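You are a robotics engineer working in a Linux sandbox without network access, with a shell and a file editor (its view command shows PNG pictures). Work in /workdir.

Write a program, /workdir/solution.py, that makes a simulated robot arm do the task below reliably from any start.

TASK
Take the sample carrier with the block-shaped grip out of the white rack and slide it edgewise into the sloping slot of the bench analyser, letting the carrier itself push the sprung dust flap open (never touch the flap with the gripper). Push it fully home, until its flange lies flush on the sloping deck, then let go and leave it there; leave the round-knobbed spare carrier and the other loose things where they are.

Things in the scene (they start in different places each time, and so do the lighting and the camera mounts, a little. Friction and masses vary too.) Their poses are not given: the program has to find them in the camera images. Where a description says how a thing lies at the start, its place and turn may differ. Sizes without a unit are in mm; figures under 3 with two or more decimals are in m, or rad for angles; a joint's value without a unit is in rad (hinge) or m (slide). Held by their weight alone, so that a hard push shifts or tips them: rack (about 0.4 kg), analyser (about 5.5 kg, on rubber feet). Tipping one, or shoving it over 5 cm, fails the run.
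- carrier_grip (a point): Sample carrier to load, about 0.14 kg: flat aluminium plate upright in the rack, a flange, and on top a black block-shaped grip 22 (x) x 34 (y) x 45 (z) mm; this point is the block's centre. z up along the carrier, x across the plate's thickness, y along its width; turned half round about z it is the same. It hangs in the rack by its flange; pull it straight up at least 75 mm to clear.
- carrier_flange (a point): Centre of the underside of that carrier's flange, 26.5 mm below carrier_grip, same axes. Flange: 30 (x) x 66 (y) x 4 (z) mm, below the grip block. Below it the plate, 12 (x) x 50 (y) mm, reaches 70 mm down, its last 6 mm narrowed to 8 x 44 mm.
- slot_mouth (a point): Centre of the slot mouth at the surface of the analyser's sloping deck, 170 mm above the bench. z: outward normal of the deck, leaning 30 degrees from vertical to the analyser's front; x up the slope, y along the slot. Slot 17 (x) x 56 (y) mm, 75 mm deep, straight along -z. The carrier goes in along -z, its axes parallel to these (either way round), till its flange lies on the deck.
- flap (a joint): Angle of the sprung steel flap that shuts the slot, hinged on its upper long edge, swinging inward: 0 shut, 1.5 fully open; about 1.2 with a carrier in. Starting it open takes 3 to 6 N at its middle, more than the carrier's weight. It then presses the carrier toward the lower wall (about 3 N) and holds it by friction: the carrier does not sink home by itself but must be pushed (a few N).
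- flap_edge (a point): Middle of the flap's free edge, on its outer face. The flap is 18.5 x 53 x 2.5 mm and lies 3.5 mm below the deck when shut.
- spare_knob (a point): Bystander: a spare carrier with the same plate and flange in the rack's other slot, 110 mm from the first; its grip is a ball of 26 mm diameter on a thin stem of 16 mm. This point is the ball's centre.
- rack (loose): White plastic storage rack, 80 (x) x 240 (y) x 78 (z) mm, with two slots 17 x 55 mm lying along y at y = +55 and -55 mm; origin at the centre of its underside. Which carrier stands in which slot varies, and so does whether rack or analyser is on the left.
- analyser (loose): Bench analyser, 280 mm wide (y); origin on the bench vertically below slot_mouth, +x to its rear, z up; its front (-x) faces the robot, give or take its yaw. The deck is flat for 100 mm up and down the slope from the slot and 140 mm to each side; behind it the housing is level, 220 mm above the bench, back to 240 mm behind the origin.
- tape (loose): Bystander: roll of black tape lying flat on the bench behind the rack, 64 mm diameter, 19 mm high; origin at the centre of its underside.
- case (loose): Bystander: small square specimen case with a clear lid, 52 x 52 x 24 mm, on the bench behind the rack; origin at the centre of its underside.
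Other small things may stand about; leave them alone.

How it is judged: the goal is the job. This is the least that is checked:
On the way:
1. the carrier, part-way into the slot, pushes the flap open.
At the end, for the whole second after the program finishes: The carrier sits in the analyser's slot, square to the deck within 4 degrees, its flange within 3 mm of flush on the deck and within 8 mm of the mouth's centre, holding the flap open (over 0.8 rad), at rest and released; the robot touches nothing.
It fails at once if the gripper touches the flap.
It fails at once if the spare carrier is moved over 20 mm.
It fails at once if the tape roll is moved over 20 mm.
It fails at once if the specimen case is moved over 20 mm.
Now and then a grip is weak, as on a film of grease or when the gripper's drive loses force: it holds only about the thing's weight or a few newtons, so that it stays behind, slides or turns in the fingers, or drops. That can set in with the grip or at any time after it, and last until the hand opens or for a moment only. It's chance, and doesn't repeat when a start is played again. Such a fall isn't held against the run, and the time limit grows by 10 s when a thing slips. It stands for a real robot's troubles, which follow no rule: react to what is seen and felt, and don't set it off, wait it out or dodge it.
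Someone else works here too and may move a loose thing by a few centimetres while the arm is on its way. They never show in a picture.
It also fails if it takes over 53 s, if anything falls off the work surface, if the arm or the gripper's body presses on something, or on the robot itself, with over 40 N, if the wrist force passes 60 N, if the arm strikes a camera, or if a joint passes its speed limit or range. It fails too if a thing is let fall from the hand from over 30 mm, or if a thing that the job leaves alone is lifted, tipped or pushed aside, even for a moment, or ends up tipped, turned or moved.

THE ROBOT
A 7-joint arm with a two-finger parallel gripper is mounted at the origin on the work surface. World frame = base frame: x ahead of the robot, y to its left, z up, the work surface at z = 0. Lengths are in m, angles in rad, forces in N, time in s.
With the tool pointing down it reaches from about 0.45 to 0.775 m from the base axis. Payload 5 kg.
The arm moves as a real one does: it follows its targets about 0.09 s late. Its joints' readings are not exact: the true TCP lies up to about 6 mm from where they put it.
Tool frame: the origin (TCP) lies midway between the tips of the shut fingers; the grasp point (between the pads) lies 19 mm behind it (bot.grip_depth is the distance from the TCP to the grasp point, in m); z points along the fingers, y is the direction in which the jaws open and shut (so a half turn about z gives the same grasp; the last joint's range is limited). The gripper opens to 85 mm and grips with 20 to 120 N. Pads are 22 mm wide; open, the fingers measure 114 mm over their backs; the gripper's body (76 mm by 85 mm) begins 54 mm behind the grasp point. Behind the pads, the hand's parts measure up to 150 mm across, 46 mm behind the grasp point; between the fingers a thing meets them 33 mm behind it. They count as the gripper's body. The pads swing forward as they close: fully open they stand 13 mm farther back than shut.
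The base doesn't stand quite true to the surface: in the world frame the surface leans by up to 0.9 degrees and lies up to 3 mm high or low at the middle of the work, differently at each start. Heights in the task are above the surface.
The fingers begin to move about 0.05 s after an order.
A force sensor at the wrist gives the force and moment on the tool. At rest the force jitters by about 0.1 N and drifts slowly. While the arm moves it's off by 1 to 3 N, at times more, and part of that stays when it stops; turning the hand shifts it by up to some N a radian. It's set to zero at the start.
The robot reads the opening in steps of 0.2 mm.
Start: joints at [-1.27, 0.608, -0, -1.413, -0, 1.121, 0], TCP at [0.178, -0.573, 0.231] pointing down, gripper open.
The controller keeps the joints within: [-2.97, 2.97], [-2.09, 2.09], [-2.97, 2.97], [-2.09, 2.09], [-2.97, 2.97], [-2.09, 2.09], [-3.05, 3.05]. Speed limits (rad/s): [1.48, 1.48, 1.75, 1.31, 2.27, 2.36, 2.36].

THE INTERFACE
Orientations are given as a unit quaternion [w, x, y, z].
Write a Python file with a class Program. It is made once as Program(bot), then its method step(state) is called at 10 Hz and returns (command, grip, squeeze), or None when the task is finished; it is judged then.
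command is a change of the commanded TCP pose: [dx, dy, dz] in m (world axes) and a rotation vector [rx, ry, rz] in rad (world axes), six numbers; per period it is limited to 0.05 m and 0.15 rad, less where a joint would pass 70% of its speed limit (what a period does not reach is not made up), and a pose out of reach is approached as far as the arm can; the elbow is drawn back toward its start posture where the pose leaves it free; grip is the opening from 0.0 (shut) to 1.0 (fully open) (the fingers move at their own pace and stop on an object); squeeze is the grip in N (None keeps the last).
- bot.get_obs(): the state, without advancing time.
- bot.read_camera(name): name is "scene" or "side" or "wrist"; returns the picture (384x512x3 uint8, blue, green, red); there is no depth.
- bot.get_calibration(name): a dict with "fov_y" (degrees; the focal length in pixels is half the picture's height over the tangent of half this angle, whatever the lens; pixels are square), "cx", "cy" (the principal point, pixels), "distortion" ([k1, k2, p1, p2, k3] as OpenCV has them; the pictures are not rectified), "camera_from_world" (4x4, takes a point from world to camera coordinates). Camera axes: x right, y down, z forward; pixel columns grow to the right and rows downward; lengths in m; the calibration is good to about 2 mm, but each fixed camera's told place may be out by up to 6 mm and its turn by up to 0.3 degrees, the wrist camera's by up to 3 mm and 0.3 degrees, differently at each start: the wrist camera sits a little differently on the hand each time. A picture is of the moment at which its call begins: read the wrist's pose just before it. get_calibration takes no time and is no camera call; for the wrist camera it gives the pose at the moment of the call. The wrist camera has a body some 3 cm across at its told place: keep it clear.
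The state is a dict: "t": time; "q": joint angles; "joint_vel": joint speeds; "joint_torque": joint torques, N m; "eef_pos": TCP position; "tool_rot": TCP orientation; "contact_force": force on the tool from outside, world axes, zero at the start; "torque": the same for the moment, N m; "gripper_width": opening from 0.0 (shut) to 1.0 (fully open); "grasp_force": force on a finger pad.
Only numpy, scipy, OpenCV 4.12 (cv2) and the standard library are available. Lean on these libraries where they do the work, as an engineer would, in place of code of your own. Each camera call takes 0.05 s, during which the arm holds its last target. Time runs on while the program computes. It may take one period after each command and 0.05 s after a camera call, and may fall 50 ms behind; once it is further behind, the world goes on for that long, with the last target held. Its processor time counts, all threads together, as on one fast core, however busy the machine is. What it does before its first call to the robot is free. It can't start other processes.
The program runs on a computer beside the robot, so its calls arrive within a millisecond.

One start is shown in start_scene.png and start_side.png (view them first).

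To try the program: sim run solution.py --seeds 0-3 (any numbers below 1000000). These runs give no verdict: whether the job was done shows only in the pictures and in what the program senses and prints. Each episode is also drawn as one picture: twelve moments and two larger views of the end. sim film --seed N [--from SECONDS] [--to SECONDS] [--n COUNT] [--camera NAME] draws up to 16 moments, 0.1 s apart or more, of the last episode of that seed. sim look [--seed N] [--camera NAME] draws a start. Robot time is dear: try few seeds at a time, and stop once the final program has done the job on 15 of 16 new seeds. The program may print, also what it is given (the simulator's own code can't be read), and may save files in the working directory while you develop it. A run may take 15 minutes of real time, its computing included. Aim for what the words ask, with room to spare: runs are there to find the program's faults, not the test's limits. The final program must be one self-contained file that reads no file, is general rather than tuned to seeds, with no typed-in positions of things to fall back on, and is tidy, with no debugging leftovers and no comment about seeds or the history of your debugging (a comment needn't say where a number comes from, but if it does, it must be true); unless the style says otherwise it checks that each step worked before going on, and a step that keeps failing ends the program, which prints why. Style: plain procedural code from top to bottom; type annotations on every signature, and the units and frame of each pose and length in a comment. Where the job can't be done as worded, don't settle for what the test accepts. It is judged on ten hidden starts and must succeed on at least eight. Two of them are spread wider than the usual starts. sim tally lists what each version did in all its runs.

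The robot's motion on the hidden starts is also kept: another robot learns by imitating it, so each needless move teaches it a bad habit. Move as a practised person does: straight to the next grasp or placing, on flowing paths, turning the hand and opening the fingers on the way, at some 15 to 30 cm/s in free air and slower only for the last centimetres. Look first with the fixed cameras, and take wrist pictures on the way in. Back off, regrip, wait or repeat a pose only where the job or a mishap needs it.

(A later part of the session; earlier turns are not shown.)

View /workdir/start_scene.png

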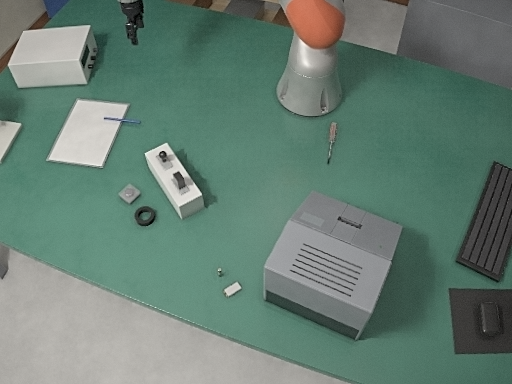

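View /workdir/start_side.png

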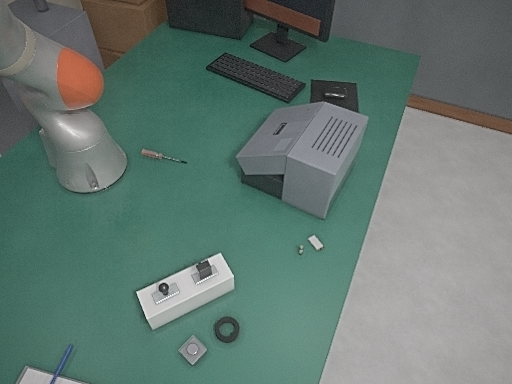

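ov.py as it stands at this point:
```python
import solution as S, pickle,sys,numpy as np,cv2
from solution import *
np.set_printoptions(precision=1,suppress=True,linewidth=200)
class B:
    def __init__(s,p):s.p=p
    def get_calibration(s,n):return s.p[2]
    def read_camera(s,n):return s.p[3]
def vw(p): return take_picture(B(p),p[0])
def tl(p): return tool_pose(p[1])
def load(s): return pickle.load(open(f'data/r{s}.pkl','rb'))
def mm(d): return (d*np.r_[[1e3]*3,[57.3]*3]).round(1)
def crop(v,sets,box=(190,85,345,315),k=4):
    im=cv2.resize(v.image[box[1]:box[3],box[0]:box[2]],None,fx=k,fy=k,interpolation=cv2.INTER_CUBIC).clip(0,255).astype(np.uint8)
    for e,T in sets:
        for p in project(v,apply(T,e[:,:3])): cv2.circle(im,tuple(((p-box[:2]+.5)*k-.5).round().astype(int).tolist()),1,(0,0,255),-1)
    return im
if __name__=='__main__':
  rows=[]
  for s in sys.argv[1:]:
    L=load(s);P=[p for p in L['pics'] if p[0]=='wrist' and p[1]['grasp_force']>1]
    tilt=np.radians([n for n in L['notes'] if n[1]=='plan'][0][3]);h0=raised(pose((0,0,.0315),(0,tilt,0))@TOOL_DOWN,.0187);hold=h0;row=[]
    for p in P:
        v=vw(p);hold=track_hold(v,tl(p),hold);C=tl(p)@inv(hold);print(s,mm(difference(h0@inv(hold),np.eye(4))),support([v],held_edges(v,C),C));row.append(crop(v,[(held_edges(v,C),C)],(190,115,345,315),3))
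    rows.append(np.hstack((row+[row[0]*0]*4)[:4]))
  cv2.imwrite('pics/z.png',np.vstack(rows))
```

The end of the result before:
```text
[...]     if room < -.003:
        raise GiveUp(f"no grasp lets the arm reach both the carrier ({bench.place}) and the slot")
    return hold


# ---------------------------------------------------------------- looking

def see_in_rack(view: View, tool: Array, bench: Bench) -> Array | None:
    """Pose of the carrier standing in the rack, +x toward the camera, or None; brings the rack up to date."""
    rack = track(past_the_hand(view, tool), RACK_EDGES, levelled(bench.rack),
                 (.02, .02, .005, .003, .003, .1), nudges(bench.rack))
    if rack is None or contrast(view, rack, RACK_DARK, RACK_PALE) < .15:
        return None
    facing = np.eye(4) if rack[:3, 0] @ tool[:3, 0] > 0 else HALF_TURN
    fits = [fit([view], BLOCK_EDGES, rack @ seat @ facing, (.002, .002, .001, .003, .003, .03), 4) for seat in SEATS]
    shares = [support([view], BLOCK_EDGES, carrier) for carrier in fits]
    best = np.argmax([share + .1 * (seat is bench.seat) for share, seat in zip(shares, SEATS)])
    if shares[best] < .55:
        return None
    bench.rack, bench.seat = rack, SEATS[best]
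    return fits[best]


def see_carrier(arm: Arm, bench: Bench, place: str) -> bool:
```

```bash
cd /workdir; cat > t7.py <<'E'
from ov import *
rows=[]
for s in (112,100,120,105,102,111,108,23,27,107,106,104,103,101,125):
    try:L=load(s)
    except:continue
    V=[vw(p) for p in L['pics'][:2]];r=find_rack(V);b=Bench(r,find_seat(V,r),None,None,'rack');row=[];out=[]
    for p in [p for p in L['pics'] if p[0]=='wrist'][:3]:
        v=vw(p);c=see_in_rack(v,tl(p),b)
        out.append('%s/%.1f %.2f'%((b.rack[2,3]*1e3).round(1),c[2,3]*1e3-78,support([past_the_hand(v,tl(p))],RACK_EDGES,b.rack)))
        row.append(crop(v,[(RACK_EDGES,b.rack),(BLOCK_EDGES,c)],(0,0,512,330),1.3))
    h=[n for n in L['notes'] if n[1]=='hold'][0][2]
    print(s,out,mm(h))
    if len(rows)<3:rows.append(np.hstack(row))
cv2.imwrite('pics/z.png',np.vstack(rows))
E
python3 t7.py
```

View /workdir/pics/z.png

```text
112 ['5.5/5.3 0.93', '2.8/2.4 0.95', '1.8/0.2 0.92'] [-0.2 -2.7  0.9  0.1 -0.   0. ]
100 ['7.2/6.7 0.78', '5.4/3.9 0.81', '4.7/2.7 0.86'] [-0.7 -0.5  1.1 -0.2  0.6 -0.1]
120 ['1.6/1.6 0.94', '-0.9/-2.2 0.92', '-0.9/-2.1 0.93'] [-0.4  0.7  2.1 -0.1 -0.4 -0.1]
105 ['7.5/8.1 0.94', '6.9/7.0 0.89', '6.7/6.1 0.79'] [-0.6 -3.4  0.5  0.   0.5 -0.1]
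102 ['-1.9/-1.9 0.95', '-2.3/-3.2 0.87', '-2.6/-4.7 0.86'] [ 0.3 -0.2  0.2  0.1 -0.3  0. ]
111 ['8.3/8.4 0.99', '8.2/7.8 0.89', '8.0/7.4 0.90'] [-0.4 -1.5 -0.1  0.1  0.3  0.1]
108 ['3.3/3.2 0.97', '3.3/2.8 0.93', '3.0/2.6 0.94'] [-1.8 -0.5 -1.7 -0.1 -1.3 -0.1]
23 ['9.0/10.0 0.95', '10.2/10.2 0.93', '10.0/10.0 0.92'] [-0.1 -1.4 -0.1 -0.2 -0.5  0. ]
27 ['7.9/6.9 0.93', '7.9/6.9 0.94', '7.5/6.8 0.94'] [-0.2 -2.5 -0.1  0.1 -0.7  0.1]
107 ['4.1/3.4 1.00', '4.0/2.5 0.95', '3.7/1.9 0.91'] [-0.3 -1.4 -0.1 -0.   0.3  0.1]
106 ['7.9/7.5 1.00', '7.5/6.9 0.97', '7.2/5.7 0.94'] [-0.8 -0.9 -1.1  0.  -0.1 -0.1]
104 ['3.5/3.3 0.98', '3.6/2.6 0.94', '3.4/2.5 0.92'] [-0.2 -0.  -0.3  0.1  0.1 -0. ]
103 ['0.5/0.6 0.92', '0.6/-0.1 0.89', '0.3/-0.4 0.83'] [-1.  -1.9 -0.9 -0.3 -0.  -0. ]
101 ['2.2/2.1 0.96', '2.5/2.7 0.96', '2.1/2.7 0.94'] [-0.  -1.5 -0.6 -0.  -0.1  0.1]
125 ['3.2/2.5 1.00', '3.0/2.5 0.97', '2.7/2.1 0.93'] [ 0.1 -2.1 -0.1 -0.1  0.1 -0.1]
```

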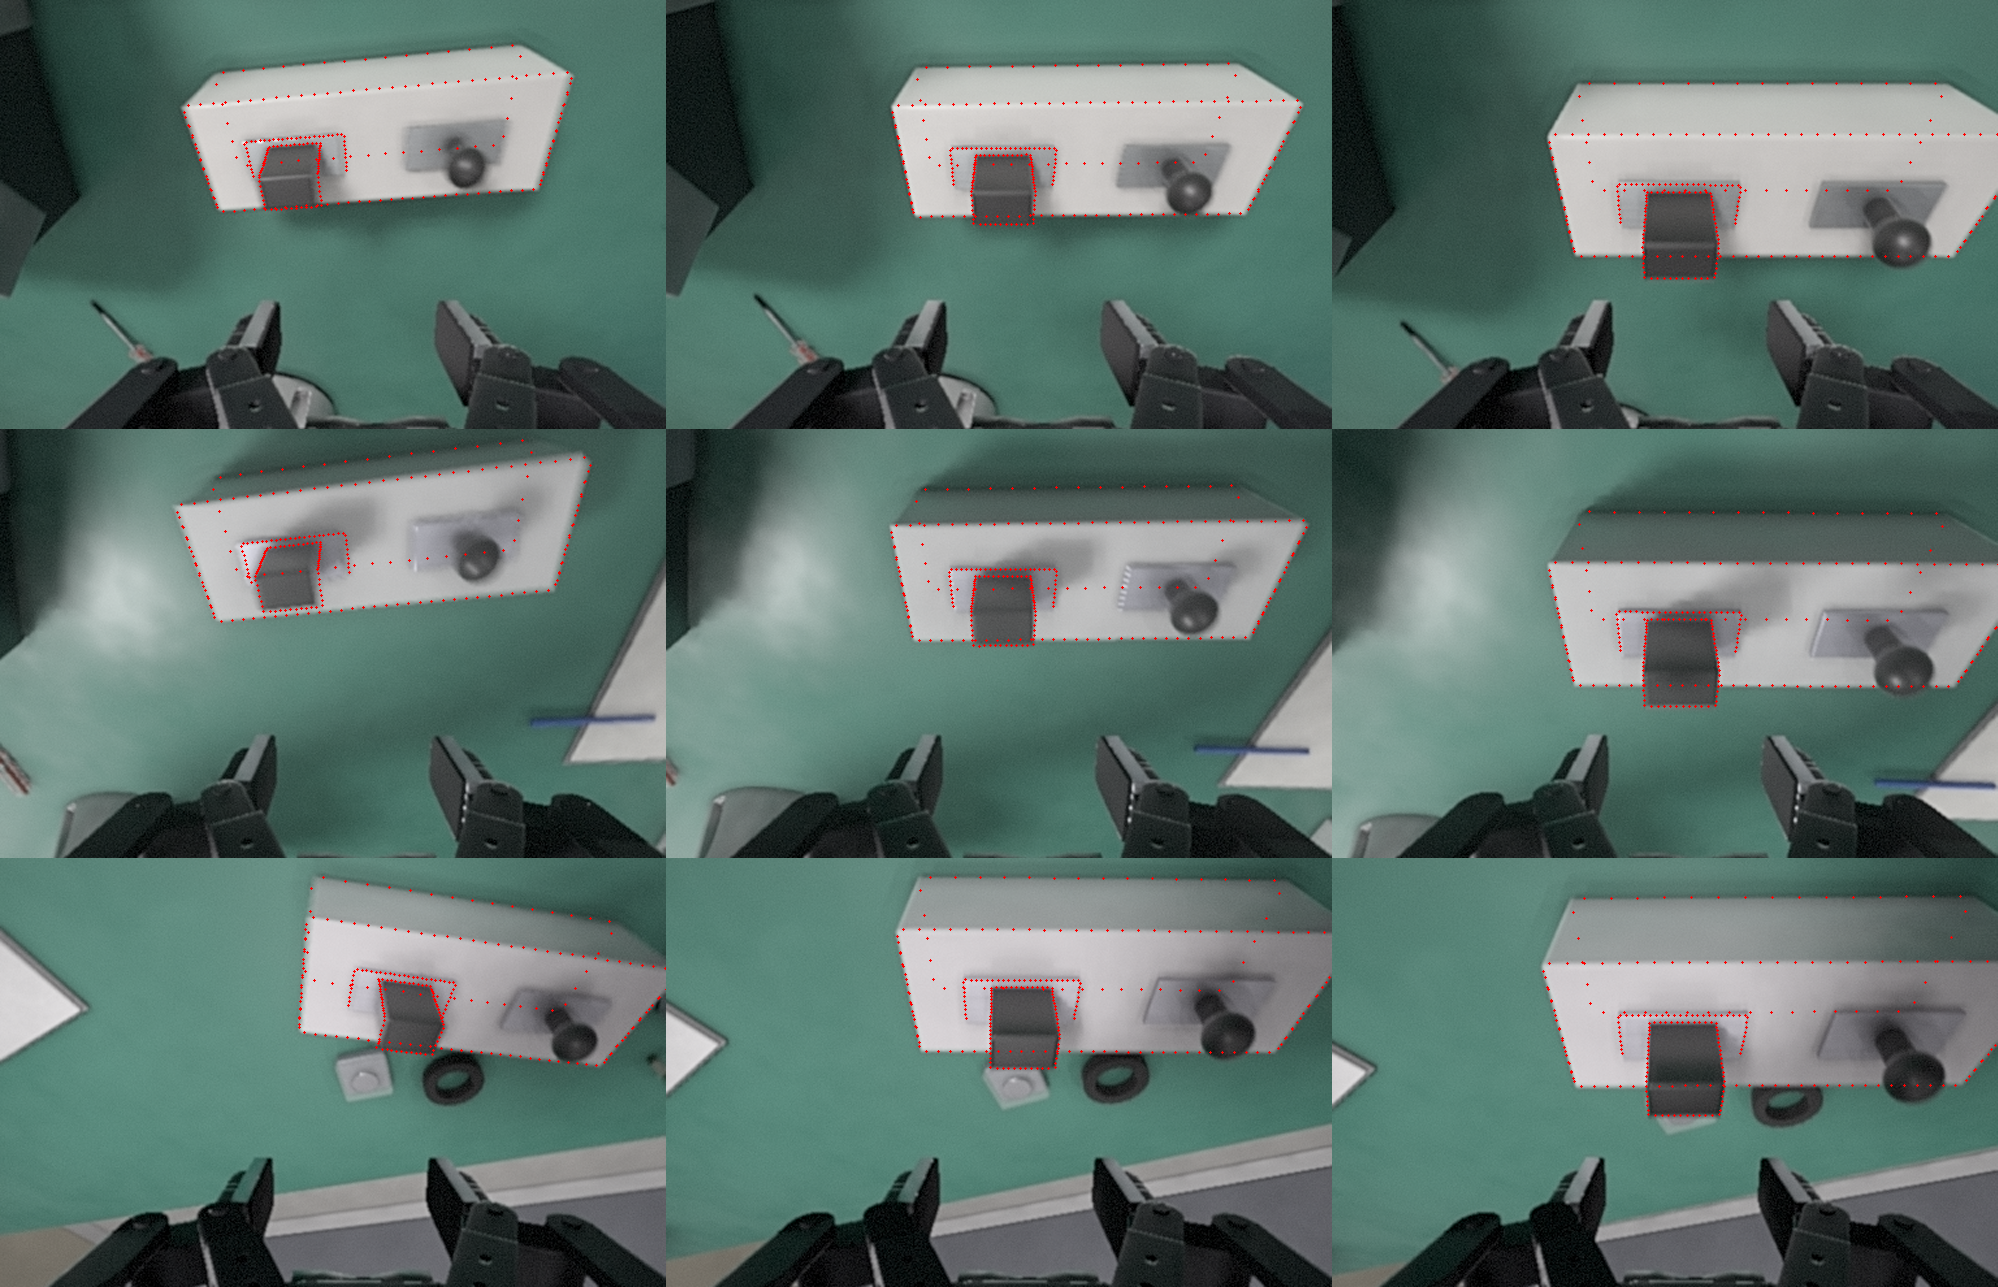

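```bash
cd /workdir && cat solution.py
```

```bash
cd /workdir && sim run solution.py --seeds 200-203
```

```text
"""Take the block-gripped sample carrier from the rack and load it into the analyser's sloping slot.

Lengths are in m, angles in rad, forces in N. A pose is a 4x4 matrix that takes points from the
named thing's frame to the world (robot base) frame, unless its comment names another frame.
  rack, analyser: as the task gives them (origin on the bench, z up).
  slot:    origin at the centre of the mouth, z out of the deck, x up the slope.
  carrier: origin under the flange's centre, z toward the block, +x the face the wrist camera sees.
  tool:    origin at the TCP, z along the fingers, y along the jaws, wrist camera on the +x side.
A "hold" is the tool's pose in the carrier's frame. The jaws close across the block's 34 mm width
with the hand tilted about the jaw axis: the elbow cannot fold enough to line the hand up with a
nearby slot, and the tilt also shows the wrist camera the plate and the slot together.
"""
from dataclasses import dataclass
from itertools import product
from typing import Any, Generator, NamedTuple, Sequence

import cv2
import numpy as np
from numpy.typing import ArrayLike
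from scipy import ndimage
from scipy.optimize import least_squares
from scipy.spatial import ConvexHull
from scipy.spatial.transform import Rotation

Array = np.ndarray
Command = tuple[Array, float, float]
Steps = Generator[Command, None, Any]  # yields one command per control period
inv, norm = np.linalg.inv, np.linalg.norm


class GiveUp(Exception):
    """The job cannot go on; the message says why."""


class Lost(Exception):
    """The carrier is not in the hand."""


class Slipped(Exception):
    """The carrier is still in the hand, but has to be gripped afresh."""


FIXED_CAMERAS = ("scene", "side")
ATTEMPTS = 4
HOVER = .13    # m, world z: height above the grasp at which the descent begins
SLIP = .008    # m, tool frame: the carrier's corners moving this far counts as a slip
SEATED = .004  # m, slot z: flange height under which a rise in force means that it is home
FLUSH = .003   # m, slot z: most flange height, as seen after letting go, that counts as home


# ---------------------------------------------------------------- geometry

# Kinds of edge: of any shading; darker on its left; or the foot of a wall, seen only from its right.
PLAIN, DARK, FOOT = range(3)


def pose(shift: ArrayLike = (0, 0, 0), turn: ArrayLike = (0, 0, 0)) -> Array:
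    """Pose from a translation (m) and a rotation vector (rad) in the parent frame; rows give a stack of poses."""
    result = np.zeros(np.broadcast(shift, turn).shape[:-1] + (4, 4))
    result[..., :3, :3] = Rotation.from_rotvec(turn).as_matrix()
    result[..., :3, 3] = shift
    result[..., 3, 3] = 1
    return result


def raised(frame: Array, height: float) -> Array:
    """The frame moved by height (m) along its own z axis."""
    return frame @ pose((0, 0, height))


def apply(frame: Array, points: Array) -> Array:
    """Points (..., 3; m) taken from the frame to its parent."""
    return points @ frame[:3, :3].T + frame[:3, 3]


def difference(to: Array, start: Array) -> Array:
    """Translation (m) and rotation vector (rad) from one pose to another, in the parent's axes."""
    turn = Rotation.from_matrix(to[:3, :3] @ start[:3, :3].T).as_rotvec()
    return np.r_[to[:3, 3] - start[:3, 3], turn]


def lattice(*axes: Sequence[float]) -> Array:
    """Every combination of the given coordinates, one per row."""
    return np.array(list(product(*axes)), float)


def edge_points(corners: Sequence[Sequence[float]], spacing: float, kind: int = PLAIN) -> Array:
    """Rows of (point, tangent, kind) along a polyline (m, the thing's frame)."""
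    rows = []
    for a, b in zip(np.array(corners[:-1], float), np.array(corners[1:], float)):
        count = max(1, round(norm(b - a) / spacing))
        rows += [[*(a + (b - a) * (i + .5) / count), *((b - a) / norm(b - a)), kind] for i in range(count)]
    return np.array(rows)


def mirrored(edges: Array) -> Array:
    """The edges and their mirror images across y = 0."""
    return np.vstack([edges, edges * (1, -1, 1, -1, 1, -1, 1)])


def rectangle(x0: float, x1: float, half_y: float, z: float) -> list[tuple[float, float, float]]:
    """Closed anticlockwise outline (m) at height z."""
    return [(x0, -half_y, z), (x1, -half_y, z), (x1, half_y, z), (x0, half_y, z), (x0, -half_y, z)]


# ---------------------------------------------------------------- the things (m, each in its own frame)

HALF_TURN = pose(turn=(0, 0, np.pi))
TOOL_DOWN = pose(turn=(np.pi, 0, 0))
SLOPE = np.radians(30)
SLOT_ON_ANALYSER = pose((0, 0, .170), (0, -SLOPE, 0))
DECK_RUN = .100 * np.cos(SLOPE)  # level distance from the slot to the deck's front edge and ridge
RACK_HEIGHT = .078
SEATS = [pose((0, y, RACK_HEIGHT)) for y in (-.055, .055)]  # where carriers hang, rack frame
PLATE_LENGTH, BLOCK_WIDTH = .070, .034

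RACK_EDGES = np.vstack([  # the short ends are listed twice, so that they weigh as much as the long sides
    edge_points(rectangle(-.040, .040, .120, RACK_HEIGHT), .008),
    mirrored(edge_points([(-.036, .120, RACK_HEIGHT), (.036, .120, RACK_HEIGHT)], .006)),
    edge_points(rectangle(-.040, .040, .120, 0), .016, FOOT)])
RACK_PALE = lattice((-.028, .028), (-.105, -.010, .010, .105), (RACK_HEIGHT,))
SPOT = lattice(*[(-.006, 0, .006)] * 3)  # a small cloud of points, so that one highlight does not spoil a reading
RACK_DARK = [apply(seat, SPOT + (0, 0, .033)) for seat in SEATS]  # within block and ball alike
ANALYSER_LEVEL_EDGES = np.vstack([
    edge_points(rectangle(DECK_RUN, .240, .140, .220), .015),
    edge_points([(-DECK_RUN, -.140, .120), (-DECK_RUN, .140, .120)], .015)])
ANALYSER_EDGES = np.vstack([
    ANALYSER_LEVEL_EDGES,
    mirrored(edge_points([(-DECK_RUN, .140, .120), (DECK_RUN, .140, .220)], .015))])

# Slot frame. The size of the mouth's dark surround was measured in wrist pictures.
SLOT_EDGES = np.vstack([
    edge_points(rectangle(-.0118, .0118, .0333, 0), .003, DARK),
    edge_points([(.1, .14, 0), (-.1, .14, 0), (-.1, -.14, 0), (.1, -.14, 0)], .008)])

# Carrier frame. The dark disc on the plate was measured in wrist pictures.
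FLANGE_EDGES = np.vstack([
    edge_points([(-.012, -.033, .004), (.015, -.033, .004), (.015, .033, .004), (-.012, .033, .004)], .003),
    edge_points([(.011, -.016, .005), (.011, .016, .005)], .003, DARK),
    edge_points([(-.0105, -.015, .0485), (-.0105, .015, .0485)], .003)])
BLOCK_EDGES = np.vstack([
    FLANGE_EDGES,
    mirrored(edge_points([(.011, .017, .004), (.011, .017, .049), (-.011, .017, .049)], .003))])
PLATE_EDGES = np.vstack([
    edge_points([(.006, .0146 * np.cos(a), -.0357 + .0146 * np.sin(a)) for a in np.linspace(0, 2 * np.pi, 49)],
                .003, DARK),
    mirrored(edge_points([(.006, .025, -.062), (.006, .025, -.014)], .003))])
FACE_EDGES = np.vstack([  # what shows from above when it lies flat
    PLATE_EDGES[::2],
    edge_points([(.011, .017, .006), (.011, .017, .049), (.011, -.017, .049), (.011, -.017, .006)], .005),
    edge_points([(.015, -.033, .004), (.015, .033, .004)], .005),
    edge_points([(.004, -.022, -PLATE_LENGTH), (.004, .022, -PLATE_LENGTH)], .005)])
FACE_PALE = lattice((.006,), (-.018, .018), (-.056, -.016))
FACE_DARK = [SPOT + (.006, 0, -.035), SPOT + (.005, 0, .030)]  # disc and block
BLOCK_INTERIOR = lattice((-.009, 0, .009), np.linspace(-.015, .015, 5), np.linspace(.007, .047, 6))
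CARRIER_CORNERS = np.vstack([lattice((-.006, .006), (-.025, .025), (-PLATE_LENGTH,)),
                             lattice((-.015, .015), (-.033, .033), (0, .004))])
LYING = pose((0, 0, .015), (0, np.radians(-82), 0))  # carrier resting on its flange's edge and its plate, bench frame

# Tool frame.
PAD_CORNERS = lattice((-.011, .011), (-.040, .040), (0,))
BODY_CORNERS = np.vstack([lattice((-.020, .020), (-.075, .075), (-.065,)),         # finger links
                          lattice((-.042, .042), (-.042, .042), (-.073,)),         # gripper body
                          lattice((.085,), (-.022, .010), (-.125, -.160)),         # camera
                          lattice((-.060, .060), (-.060, .060), (-.190, -.300))])  # the arm's wrist


# ---------------------------------------------------------------- vision

class View(NamedTuple):
    image: Array       # float32 BGR
    hidden: Array      # nonzero where the hand or its load covers the scene
    focal: float       # pixels
    centre: Array      # pixels
    distortion: Array  # OpenCV's k1, k2, p1, p2, k3
    from_world: Array  # takes world points (m) to the camera frame


def take_picture(bot: Any, camera: str) -> View:
    calibration = bot.get_calibration(camera)
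    image = bot.read_camera(camera).astype(np.float32)
    focal = image.shape[0] / 2 / np.tan(np.radians(calibration["fov_y"]) / 2)
    return View(image, np.zeros(image.shape[:2], np.uint8), focal,
                np.array([calibration["cx"], calibration["cy"]]),
                np.array(calibration["distortion"]), np.array(calibration["camera_from_world"]))


def project(view: View, points: Array) -> Array:
    """Pixels of world points (..., 3; m). cv2.projectPoints is too slow for whole grids."""
    seen = apply(view.from_world, points)
    x, y = np.moveaxis(seen[..., :2] / np.maximum(seen[..., 2:], 1e-3), -1, 0)
    k1, k2, p1, p2, k3 = view.distortion
    r2 = np.minimum(x * x + y * y, 1.3)  # the lens model folds back far outside the picture
    scale = 1 + r2 * (k1 + r2 * (k2 + r2 * k3)) + 2 * (p1 * y + p2 * x)
    return np.stack([x * scale + p2 * r2, y * scale + p1 * r2], -1) * view.focal + view.centre


def sample(image: Array, pixels: Array) -> Array:
    return cv2.remap(image, pixels.astype(np.float32), None, cv2.INTER_LINEAR, borderMode=cv2.BORDER_REPLICATE)


def past_the_hand(view: View, tool: Array, carrier: Array | None = None) -> View:
    """The wrist view with the fingers, and the carrier if one is held, marked as hiding the scene."""
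    hidden = view.hidden.copy()
    hidden[int(project(view, apply(tool, np.array([.015, 0, 0])))[1]):] = 1
    if carrier is not None:
        outline = cv2.convexHull(project(view, apply(carrier, CARRIER_CORNERS)).astype(np.int32))
        cv2.fillConvexPoly(hidden, outline, 1)
        cv2.polylines(hidden, [outline], True, 1, 8)
    return view._replace(hidden=hidden)


def oriented_edges(image: Array) -> Array:
    """Edge strength (0 to 1) in 12 layers; layer k holds edges k * 15 degrees from the row axis."""
    shade = np.log(image + 20)
    gx, gy = cv2.Sobel(shade, -1, 1, 0, scale=1 / 8), cv2.Sobel(shade, -1, 0, 1, scale=1 / 8)
    xx, yy, xy = (cv2.transform(term, np.ones((1, 3))) for term in (gx * gx, gy * gy, gx * gy))
    weight = 1 / (xx + yy + .05 ** 2)
    cosine, sine = (yy - xx) * weight, -2 * xy * weight
    return np.array([np.maximum(cosine * np.cos(a) + sine * np.sin(a), 0) ** 2
                     for a in np.arange(12, dtype=np.float32) * np.pi / 6])


def edge_layer(direction: Array) -> Array:
    """Layer of oriented_edges for (column, row) directions."""
    return np.round(np.arctan2(direction[..., 1], direction[..., 0]) * 12 / np.pi).astype(int) % 12


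def search_bench(views: list[View], edges: Array, rest: Array, yaws: Array, cell: float) -> list[tuple[float, Array]]:
    """Scores and poses, best first, of a thing anywhere on the bench, from edges that are nearly level.

    rest is its pose at the world's origin with no yaw. The views are rectified to top-down grids
    (cell in m), one per edge height, so that trying a position is just shifting those grids.
    """
    points, tangents = apply(rest, edges[:, :3]), edges[:, 3:6] @ rest[:3, :3].T
    xs, ys = np.arange(-.1, 1.15, cell), np.arange(-.9, .9, cell)  # world
    border = int(norm(points[:, :2], axis=1).max() / cell) + 2
    heights = points[:, 2].round(2)
    maps = {}
    for height in set(heights):
        grid = np.stack(np.broadcast_arrays(xs, ys[:, None], points[heights == height, 2].mean()), -1)
        maps[height] = sum(oriented_edges(sample(cv2.GaussianBlur(v.image, (0, 0), .7), project(v, grid)))
                           for v in views)
    rows, columns = len(ys) - 2 * border, len(xs) - 2 * border
    scores = np.zeros((len(yaws), rows, columns), np.float32)
    for score, yaw in zip(scores, yaws):
        turn = pose(turn=(0, 0, yaw))
        cells = np.round(apply(turn, points)[:, :2] / cell).astype(int) + border
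        for (i, j), layer, height in zip(cells, edge_layer(apply(turn, tangents)), heights):
            score += maps[height][layer, j:j + rows, i:i + columns]
    best = scores.max(0)
    peaks = sorted(np.argwhere(best == cv2.dilate(best, np.ones((9, 9)))), key=lambda p: -best[tuple(p)])
    return [(best[j, i], pose((xs[i + border], ys[j + border], 0), (0, 0, yaws[scores[:, j, i].argmax()])) @ rest)
            for j, i in peaks[:60]]


def brightness(view: View, thing: Array, points: Array) -> Array:
    """Green level of the picture at points (m) of the thing's frame."""
    return sample(view.image, project(view, apply(thing, points[None])))[0, :, 1]


def contrast(view: View, thing: Array, dark: list[Array], pale: Array) -> float:
    """How much darker (0 to 1) the lightest of the thing's dark spots looks than its pale points."""
    lightest = max(np.percentile(brightness(view, thing, spot), 30) for spot in dark)
    return max(0., 1 - lightest / (np.percentile(brightness(view, thing, pale), 30) + 1))


def best_guess(view: View, edges: Array, guesses: Array) -> Array:
    """The pose in a stack of guesses whose edges lie closest to like-oriented edges in the picture."""
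    layers = oriented_edges(cv2.pyrDown(view.image)) * (view.hidden[::2, ::2] == 0)
    layers = ndimage.gaussian_filter(ndimage.maximum_filter(layers, (1, 3, 3)), (0, 1, 1))
    layers = np.pad(layers, ((0, 0), (1, 1), (1, 1)))
    turns = guesses[:, :3, :3].transpose(0, 2, 1)
    points = edges[::2, :3] @ turns + guesses[:, None, :3, 3]
    pixels = project(view, points)
    along = project(view, points + .001 * edges[::2, 3:6] @ turns) - pixels
    cells = np.clip(np.round(pixels / 2) + 1, 0, np.array(layers.shape[:0:-1]) - 1).astype(int)
    return guesses[layers[edge_layer(along), cells[..., 1], cells[..., 0]].sum(1).argmax()]


def match_edges(view: View, edges: Array, thing: Array, reach: float) -> tuple[Array, Array, Array, int]:
    """Look up to reach pixels across each edge in view for the picture's edge.

    Returns the matched points (m, thing's frame), their normals and matches (pixels), and how many were in view.
    """
    pixels = project(view, apply(thing, edges[:, :3]))
    along = project(view, apply(thing, edges[:, :3] + .001 * edges[:, 3:6])) - pixels
    along /= norm(along, axis=1, keepdims=True) + 1e-9
    across = along[:, ::-1] * (-1, 1)
    offsets = np.arange(-reach - 1, reach + 1.01, .25)
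    scan = pixels[:, None] + across[:, None] * offsets[:, None]
    profile = sum(sample(view.image, scan + along[:, None] * k) for k in (-1.5, -.5, .5, 1.5))
    slope = ndimage.gaussian_filter1d(profile, 2.5, axis=1, order=1, mode="nearest")  # grey levels per pixel
< truncated lines 294-625 >
...02, .002, .001, .003, .003, .03), 4) for seat in SEATS]
    shares = [support([view], BLOCK_EDGES, carrier) for carrier in fits]
    best = np.argmax([share + .1 * (seat is bench.seat) for share, seat in zip(shares, SEATS)])
    if shares[best] < .55:
        return None
    bench.rack, bench.seat = rack, SEATS[best]
    return fits[best]


def see_carrier(arm: Arm, bench: Bench, place: str) -> bool:
    """Look with the wrist camera for the carrier at rest in a place, and note its pose if it is there."""
    view = take_picture(arm.bot, "wrist")
    if place == "rack":
        seen = see_in_rack(view, tool_pose(arm.state), bench)
    elif place == "slot":
        home = bench.slot @ pose((-.0025, 0, 0))  # the flap presses it to the lower wall
        guesses = home @ pose(lattice((0,), (-.003, 0, .003), np.arange(0, PLATE_LENGTH, .002)))
        seen = track(view, BLOCK_EDGES, home, (.003, .003, .003, .01, .02, .03), guesses)
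    else:
        seen = track(view, unhidden(view, bench.carrier, FACE_EDGES), bench.carrier,
                     (.004, .01, .01, .1, .01, .01), nudges(bench.carrier))
    if seen is not None:
        bench.carrier, bench.place = seen, place
    return seen is not None


def see_slip(arm: Arm, view: View) -> float | None:
    """Update the hold from a wrist view; how far (m) the carrier has moved in the hand, None if it is unseen."""
    hold = track_hold(view, tool_pose(arm.state), arm.hold)
    if hold is None:
        return None
    moved = apply(inv(hold), CARRIER_CORNERS) - apply(inv(arm.hold), CARRIER_CORNERS)
    arm.hold = hold
    return norm(moved, axis=1).max()


def recheck_slot(arm: Arm, bench: Bench) -> None:
    """Find the analyser anew with the fixed cameras if it is no longer where it was."""
    def confirmed(slot: Array) -> float:
        return support(views, ANALYSER_EDGES, slot @ inv(SLOT_ON_ANALYSER))

    views = [take_picture(arm.bot, camera) for camera in FIXED_CAMERAS]
    if confirmed(bench.slot) < .45:
        slot = find_slot(views)
        if slot is not None and confirmed(slot) > confirmed(bench.slot) + .1:
            bench.slot = slot


# ---------------------------------------------------------------- the job

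# Speed zones for push. The arm is stiff (about 40 N/mm), so it creeps wherever the deck may be met: at the rim,
# at the flange's seating, and just short of the mouth in case the analyser has been shifted since the last look.
CREEP = ((PLATE_LENGTH + .001, .011), (-np.inf, .009))
SLIDE = ((PLATE_LENGTH - .0105, .009), (.0025, .05), (-np.inf, .005))


def grasp(arm: Arm, bench: Bench) -> Steps:
    """Come down on the block, looking on the way, and grip it; returns the wrist's free reading (N, world axes)."""
    hold = plan_grasp(bench, arm.bot.grip_depth)
    away = difference(from_path(arm.lead), bench.carrier @ hold)
    if norm(away[:2]) > .05 or norm(away[3:]) > .7:
        yield from travel(arm, bench, pose((0, 0, HOVER)) @ bench.carrier @ hold)
        away[2] = HOVER
    for height, speed in ((.10, .2), (.055, .16), (.025, .12)):  # m above the grasp, m/s
        if height > max(away[2], .06):
            continue
        for _ in range(4):
            aim = bench.carrier
            yield from glide(arm, pose((0, 0, height)) @ aim @ hold, speed)
            if see_carrier(arm, bench, bench.place) and norm(difference(bench.carrier, aim)[:2]) < .2 * height:
                break
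            yield from tick(arm)
        else:
            raise Lost("the carrier is not where it was expected")
    yield from glide(arm, bench.carrier @ hold, .08)
    yield from tick(arm, BLEND - 1)
    unloaded, arm.opening = arm.state["contact_force"], 0.
    yield from tick(arm)
    if bench.place != "slot":
        recheck_slot(arm, bench)
    for _ in range(6):
        if gripping_firmly(arm):
            break
        yield from tick(arm)
    if abs(jaw_gap(arm) - BLOCK_WIDTH) > .004 or not gripping_firmly(arm):
        raise Lost("the fingers have no firm grip on the block")
    if stroke_reach(bench.slot, hold) < -.003:
        raise Lost("the analyser has been moved out of this grasp's reach")
    arm.hold = hold
    return unloaded


def lift(arm: Arm) -> Steps:
    """Draw the carrier straight up and check that it came along."""
    yield from glide(arm, pose((0, 0, .105)) @ from_path(arm.lead), .15)
    slip = see_slip(arm, take_picture(arm.bot, "wrist"))
    if slip is None:
        yield from tick(arm, BLEND)
        slip = see_slip(arm, take_picture(arm.bot, "wrist"))
    if slip is None or slip > SLIP or not gripping_firmly(arm):
        raise Slipped("the grip gave way as the carrier was lifted")


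def flange_height(arm: Arm, mouth: Array) -> float:
    """Height (m) of the held carrier's flange over a mouth."""
    return (inv(mouth) @ tool_pose(arm.state) @ inv(arm.hold))[2, 3]


def push(arm: Arm, mouth: Array, unloaded: Array, zones: Sequence[tuple[float, float]], until: float) -> Steps:
    """Push along a mouth's axis, yielding sideways; returns whether the flange got down to until (m) unresisted.

    unloaded is the wrist's reading (N, world axes) in free air; zones give (down to this flange height in m, m/s).
    """
    flange = (inv(mouth) @ from_path(arm.lead) @ inv(arm.hold))[:3, 3]  # mouth frame
    flange[:2] *= flange[2] < PLATE_LENGTH  # centred while the tip is outside
    drag = 0.  # N
    while flange_height(arm, mouth) > until:
        end, speed = next(zone for zone in zones if flange[2] > zone[0])
        flange[2] = max(flange[2] - speed * PERIOD, end)
        lead_to(arm, mouth @ pose(flange) @ arm.hold)
        yield from tick(arm)
        force = mouth[:3, :3].T @ (arm.state["contact_force"] - unloaded)
        height = flange_height(arm, mouth)
        at_the_flap = SEATED < height < PLATE_LENGTH - .001
        out_of_reach = height - flange[2] > .03
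        if force[2] > (11 if at_the_flap else drag + 7) or out_of_reach:
            halt(arm)
            return False
        if at_the_flap:
            drag = max(force[2], 0.)
        flange[:2] += 2e-5 * (force[:2] - np.clip(force[:2], -4, 4))  # m/N, beyond the flap's own push
    return True


def back_out(arm: Arm, mouth: Array) -> Steps:
    """Withdraw the carrier from contact with a mouth, straight along its axis."""
    halt(arm)
    lead_to(arm, pose(.025 * mouth[:3, 2]) @ tool_pose(arm.state))
    yield from tick(arm, BLEND)


def line_up(arm: Arm, mouth: Array, edges: Array) -> Steps:
    """Bring the plate's tip to a mouth with these edges, looking at both; returns the mouth's pose as seen."""
    stages = ((.04, .016), (.015, .006), (.007, .003))  # tip's gap, and the largest correction to go on with (m)
    stage = slips = 0
    for _ in range(12):
        gap, allowed = stages[stage]
        if stage < 2:
            yield from glide(arm, raised(mouth, PLATE_LENGTH + gap) @ arm.hold, .15 if stage == 0 else .09)
        elif not (yield from push(arm, mouth, arm.state["contact_force"], CREEP, PLATE_LENGTH + gap)):
            yield from back_out(arm, mouth)
            stage = 1
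        view, tool = take_picture(arm.bot, "wrist"), tool_pose(arm.state)
        slip = see_slip(arm, view)
        seen = track(past_the_hand(view, tool, tool @ inv(arm.hold)), edges, mouth,
                     (.02, .02, .02, .008, .008, .05), nudges(mouth))
        correction = np.inf
        if seen is not None and slip is not None:
            correction, mouth = slip + norm(difference(seen, mouth)[:3]), seen
        if slip is not None and slip > SLIP:
            stage, slips = 0, slips + 1
            if slips > 1 or stroke_reach(mouth, arm.hold) < 0:
                raise Slipped("the carrier has turned in the fingers")
        if correction < allowed:
            stage += 1
            if stage == len(stages):
                return mouth
        else:
            stage = min(stage, 1)
            yield from glide(arm, raised(mouth, PLATE_LENGTH + stages[stage][0]) @ arm.hold, .1)
            yield from tick(arm, 2)
    raise GiveUp("the carrier and the mouth could not be seen steadily together")


def enter(arm: Arm, mouth: Array, edges: Array, unloaded: Array) -> Steps:
    """Creep in until the plate's shoulders are past the rim; backs out and returns False if they are not.

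    They may catch on the rim, or the mouth may have been moved at the last moment. In a weak grip
    the flap swings a shoulder onto the rim, which shows as movement in the fingers.
    """
    hold, gave_way = arm.hold, False
    if (yield from push(arm, mouth, unloaded, CREEP, PLATE_LENGTH - .009)):
        view, tool = take_picture(arm.bot, "wrist"), tool_pose(arm.state)
        slip = see_slip(arm, view)
        gave_way = slip is None or slip > .002
        in_place = support([past_the_hand(view, tool, tool @ inv(hold))], edges[edges[:, 6] != DARK], mouth, 2.5)
        if not gave_way and in_place > .6:
            arm.hold = hold
            return True
    yield from back_out(arm, mouth)
    if gave_way:
        raise Slipped("the carrier gave way in the fingers at the mouth")
    return False


def push_home(arm: Arm, mouth: Array, unloaded: Array, has_flap: bool) -> Steps:
    """Slide the entered carrier on until it stops.

    If the flap's drag slides it back in the fingers, their tips push on the flange, so the stroke
    may then go on until they near the deck.
    """
    deepest = -apply(arm.hold, PAD_CORNERS)[:, 2].min() if has_flap else -.003  # flange height, m
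    yield from push(arm, mouth, unloaded, SLIDE, deepest)
    halt(arm)


def insert(arm: Arm, bench: Bench, mouth: Array, edges: Array, has_flap: bool) -> Steps:
    """Carry the carrier to a mouth with these edges and push it in; returns the mouth's pose as seen."""
    if norm((inv(mouth) @ from_path(arm.lead) @ inv(arm.hold))[:2, 3]) > .03:
        yield from travel(arm, bench, raised(mouth, PLATE_LENGTH + .06) @ arm.hold)
    for _ in range(3):
        mouth = yield from line_up(arm, mouth, edges)
        if stroke_reach(mouth, arm.hold) < -.003:
            raise Slipped("the mouth is out of reach with this hold")
        if has_flap and not gripping_firmly(arm):
            raise Slipped("the grip is too weak to open the flap")
        unloaded = arm.state["contact_force"]
        if (yield from enter(arm, mouth, edges, unloaded)):
            yield from push_home(arm, mouth, unloaded, has_flap)
            return mouth
    raise GiveUp("the carrier keeps catching on the rim of the mouth")


def release(arm: Arm, distance: float) -> Steps:
    """Open the fingers and draw the hand back along them by distance (m)."""
    arm.hold, arm.opening = None, GRASP_OPENING
    for _ in range(8):
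        yield from tick(arm)
        if jaw_gap(arm) > BLOCK_WIDTH + .008:
            break
    else:
        raise GiveUp("the fingers do not open")
    yield from glide(arm, raised(from_path(arm.lead), -distance), .15)
    yield from tick(arm, BLEND - 1)


def put_back(arm: Arm, bench: Bench) -> Steps:
    """Stand the carrier in the rack again, so that it can be gripped afresh."""
    def awkwardness(seat: Array) -> float:
        twist = to_path(bench.rack @ seat @ arm.hold)[3] - arm.lead[3]
        return .003 * abs(twist) - min(stroke_reach(bench.rack @ seat, arm.hold), .01)

    seat = min(bench.seat, bench.seat @ HALF_TURN, key=awkwardness)
    outline = RACK_EDGES.copy()  # seat frame; the outline is the same either way round
    outline[:, :3] += inv(seat)[:3, 3]
    edges = np.vstack([edge_points(rectangle(-.0085, .0085, .0275, 0), .003, DARK), outline])
    for _ in range(3):
        try:
            bench.carrier = yield from insert(arm, bench, bench.rack @ seat, edges, has_flap=False)
        except Slipped:
            continue
        bench.place = "rack"
        yield from release(arm, .04)
        return
    raise GiveUp("the carrier keeps slipping and cannot be stood in the rack again")


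def find_again(arm: Arm, bench: Bench) -> Steps:
    """Open the hand and look for the carrier: close by in the rack or the slot, else on the bench."""
    halt(arm)
    yield from release(arm, .03)
    for place, mouth in (("rack", bench.rack @ bench.seat), ("slot", bench.slot)):
        if norm(difference(tool_pose(arm.state), mouth)[:3]) < .2 and see_carrier(arm, bench, place):
            return
    yield from follow(arm, [np.r_[arm.lead[:2], max(arm.lead[2], .33), arm.lead[3], 0, 0]], TRAVEL_SPEED)
    yield from tick(arm, BLEND + 1)
    views = [take_picture(arm.bot, camera) for camera in ("wrist", *FIXED_CAMERAS)]
    carrier = find_lying(views)
    if carrier is not None:
        bench.carrier, bench.place = carrier, "bench"
    elif not see_carrier(arm, bench, "rack"):
        raise GiveUp("the carrier is not to be seen in the rack, in the slot or flat on the bench")


def load_once(arm: Arm, bench: Bench) -> Steps:
    """Take the carrier from where it rests and push it home; returns whether it is then seen flush."""
    unloaded = yield from grasp(arm, bench)
    if bench.place == "slot":
        yield from push_home(arm, bench.slot, unloaded, has_flap=True)
    else:
        try:
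            yield from lift(arm)
            bench.slot = yield from insert(arm, bench, bench.slot, SLOT_EDGES, has_flap=True)
        except Slipped as reason:
            print(f"Gripping afresh: {reason}.")
            yield from put_back(arm, bench)
            return False
    yield from release(arm, .06)
    if not see_carrier(arm, bench, "slot"):
        raise Lost("the carrier is not in the slot")
    return (inv(bench.slot) @ bench.carrier)[2, 3] < FLUSH


def load_carrier(arm: Arm) -> Steps:
    """The whole job."""
    views = [take_picture(arm.bot, camera) for camera in FIXED_CAMERAS]
    rack, slot = find_rack(views), find_slot(views)
    if rack is None or slot is None:
        raise GiveUp(f"the fixed cameras do not show the {'rack' if rack is None else 'analyser'}")
    seat = find_seat(views, rack)
    bench = Bench(rack, seat, slot, rack @ seat, "rack")
    for _ in range(ATTEMPTS):
        try:
            if (yield from load_once(arm, bench)):
                print("The carrier is home.")
                return
        except Lost as reason:
            print(f"Looking for the carrier: {reason}.")
            yield from find_again(arm, bench)
    raise GiveUp(f"the carrier is still not home after {ATTEMPTS} grasps")


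class Program:
    def __init__(self, bot: Any) -> None:
        state = bot.get_obs()
        tool = tool_pose(state)
        lead = to_path(tool)
        self.arm = Arm(bot, state, tool, lead, np.tile(lead, (BLEND, 1)), np.zeros((2, 6)))
        self.job = load_carrier(self.arm)

    def step(self, state: dict[str, Any]) -> Command | None:
        self.arm.state = state
        try:
            return next(self.job, None)
        except GiveUp as reason:
            print(f"Stopped: {reason}.")
            return None
```

```text
seed 200: ran (14.56 s, 0.31 s of it while the program computed)
  peaks (forces smoothed over 0.04 s; joint_speed as a share of its limit): {'wrist_N': 16.76, 'joint_speed': 0.36}
  printed:
    The carrier is home.
seed 201: ran (13.8 s, 0.25 s of it while the program computed)
  peaks (forces smoothed over 0.04 s; joint_speed as a share of its limit): {'wrist_N': 10.35, 'joint_speed': 0.57}
  printed:
    The carrier is home.
seed 202: ran (13.65 s, 0.3 s of it while the program computed)
  peaks (forces smoothed over 0.04 s; joint_speed as a share of its limit): {'wrist_N': 17.11, 'joint_speed': 0.42}
  printed:
    The carrier is home.
seed 203: ran (13.22 s, 0.27 s of it while the program computed)
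  peaks (forces smoothed over 0.04 s; joint_speed as a share of its limit): {'wrist_N': 14.72, 'joint_speed': 0.38}
  printed:
    The carrier is home.
seed 200 drawn, picture: /workdir/pics/film_107_200.png
seed 201 drawn, picture: /workdir/pics/film_107_201.png
seed 202 drawn, picture: /workdir/pics/film_107_202.png
seed 203 drawn, picture: /workdir/pics/film_107_203.png
4 run
```

View /workdir/pics/film_107_200.png

```bash
cd /workdir && sim run solution.py --seeds 204-207
```

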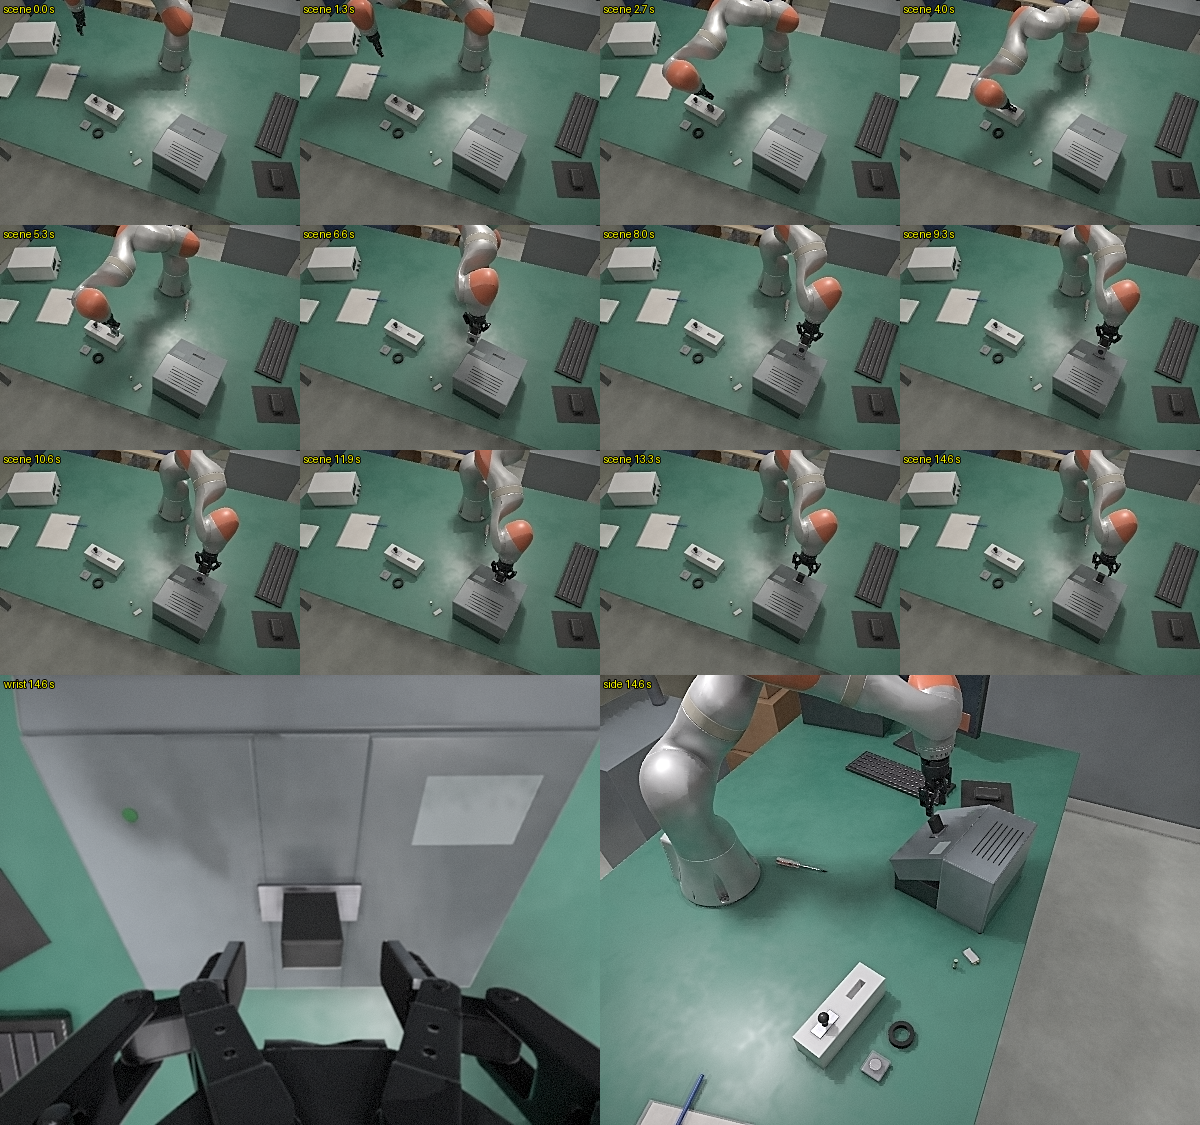

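```text
seed 204: ran (14.23 s, 0.28 s of it while the program computed)
  peaks (forces smoothed over 0.04 s; joint_speed as a share of its limit): {'wrist_N': 11.48, 'joint_speed': 0.37}
  printed:
    The carrier is home.
seed 205: ran (22.98 s, 0.28 s of it while the program computed)
  peaks (forces smoothed over 0.04 s; joint_speed as a share of its limit): {'wrist_N': 16.89, 'joint_speed': 0.38}
  printed:
    Gripping afresh: the grip gave way as the carrier was lifted.
    The carrier is home.
seed 206: ran (13.6 s, 0.25 s of it while the program computed)
  peaks (forces smoothed over 0.04 s; joint_speed as a share of its limit): {'wrist_N': 9.51, 'joint_speed': 0.41}
  printed:
    The carrier is home.
seed 207: ran (15.95 s, 0.35 s of it while the program computed)
  peaks (forces smoothed over 0.04 s; joint_speed as a share of its limit): {'wrist_N': 10.79, 'joint_speed': 0.38}; upsets: ['analyser was moved 16 mm at 7.2 s']
  printed:
    The carrier is home.
seed 204 drawn, picture: /workdir/pics/film_111_204.png
seed 205 drawn, picture: /workdir/pics/film_111_205.png
seed 206 drawn, picture: /workdir/pics/film_111_206.png
seed 207 drawn, picture: /workdir/pics/film_111_207.png
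4 run
```

View /workdir/pics/film_111_205.png

View /workdir/pics/film_111_207.png

```bash
cd /workdir && sim run solution.py --seeds 208-211
```

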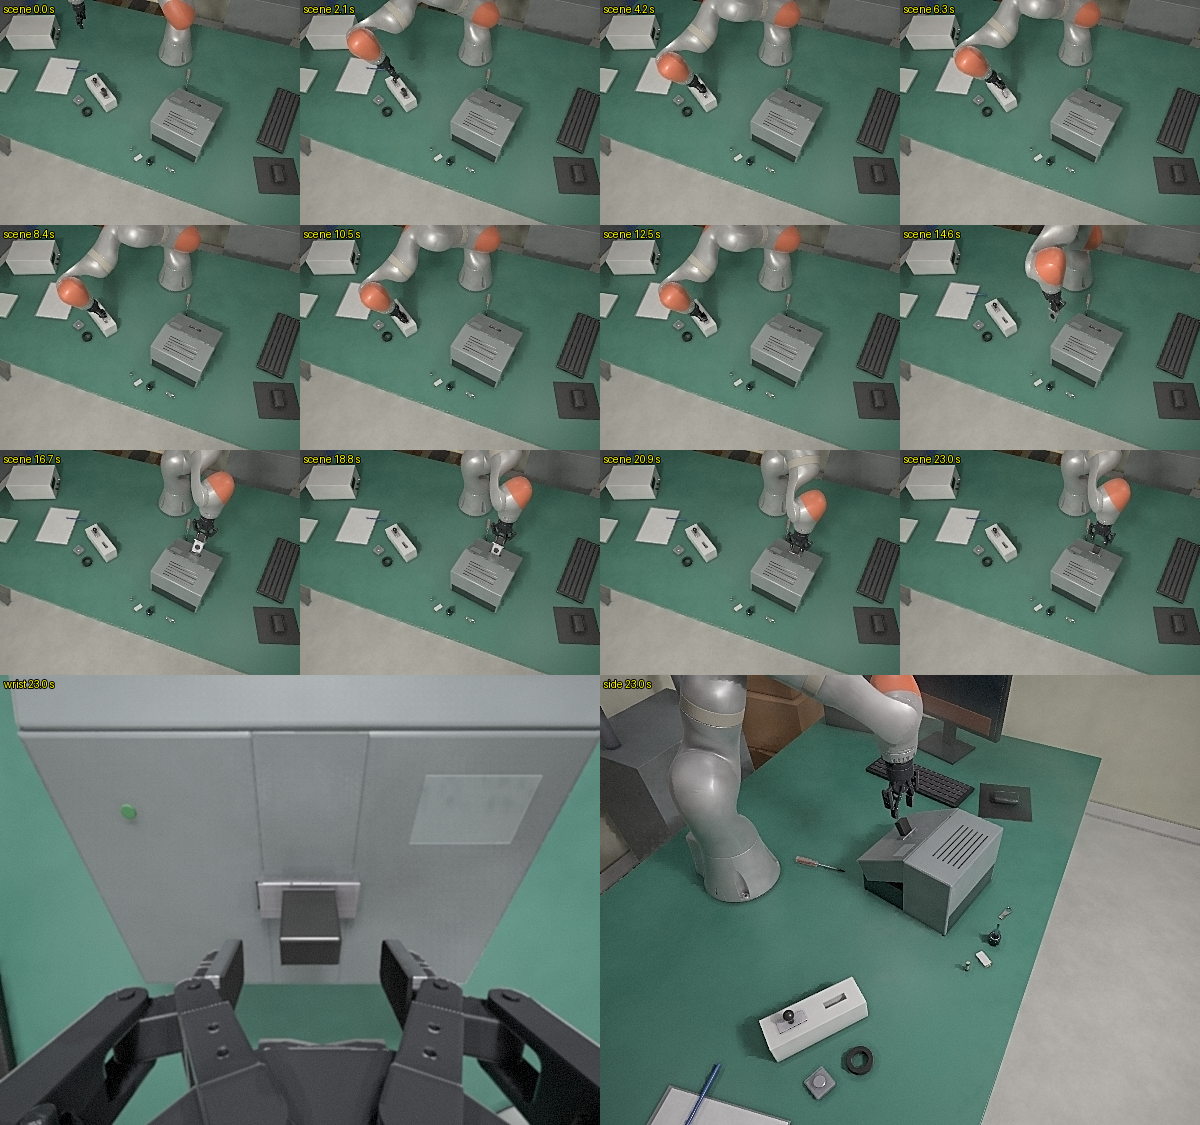

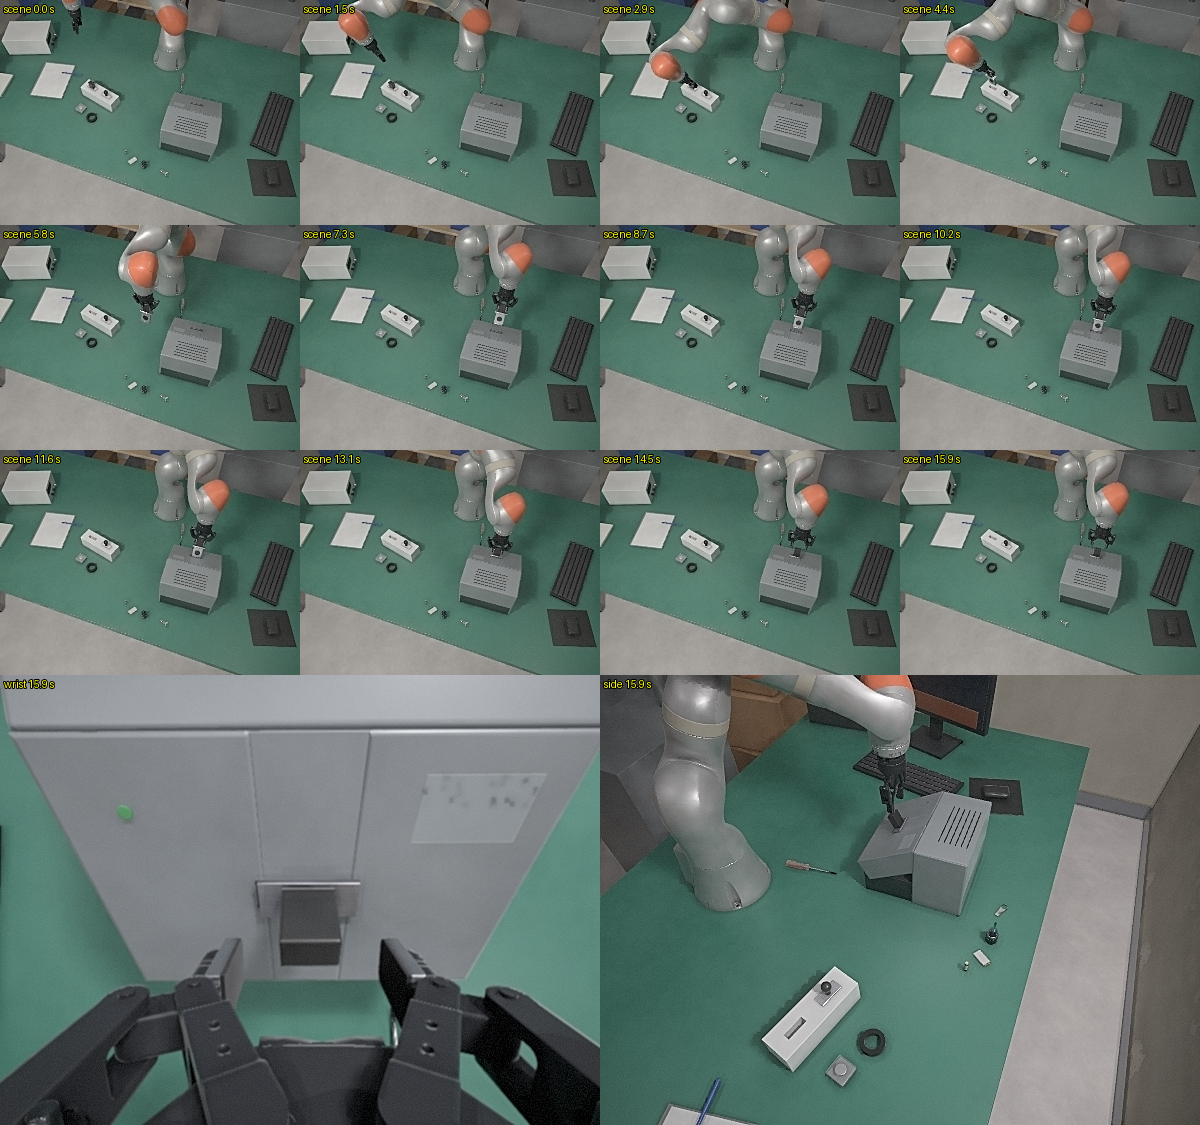

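```text
seed 208: ran (14.29 s, 0.34 s of it while the program computed)
  peaks (forces smoothed over 0.04 s; joint_speed as a share of its limit): {'wrist_N': 16.31, 'joint_speed': 0.49}
  printed:
    The carrier is home.
seed 209: ran (15.4 s, 0.35 s of it while the program computed)
  peaks (forces smoothed over 0.04 s; joint_speed as a share of its limit): {'wrist_N': 12.8, 'joint_speed': 0.61}
  printed:
    The carrier is home.
seed 210: ran (15.25 s, 0.3 s of it while the program computed)
  peaks (forces smoothed over 0.04 s; joint_speed as a share of its limit): {'wrist_N': 16.03, 'joint_speed': 0.6}
  printed:
    The carrier is home.
seed 211: ran (14.52 s, 0.28 s of it while the program computed)
  peaks (forces smoothed over 0.04 s; joint_speed as a share of its limit): {'wrist_N': 10.96, 'joint_speed': 0.42}
  printed:
    The carrier is home.
seed 208 drawn, picture: /workdir/pics/film_115_208.png
seed 209 drawn, picture: /workdir/pics/film_115_209.png
seed 210 drawn, picture: /workdir/pics/film_115_210.png
seed 211 drawn, picture: /workdir/pics/film_115_211.png
4 run
```

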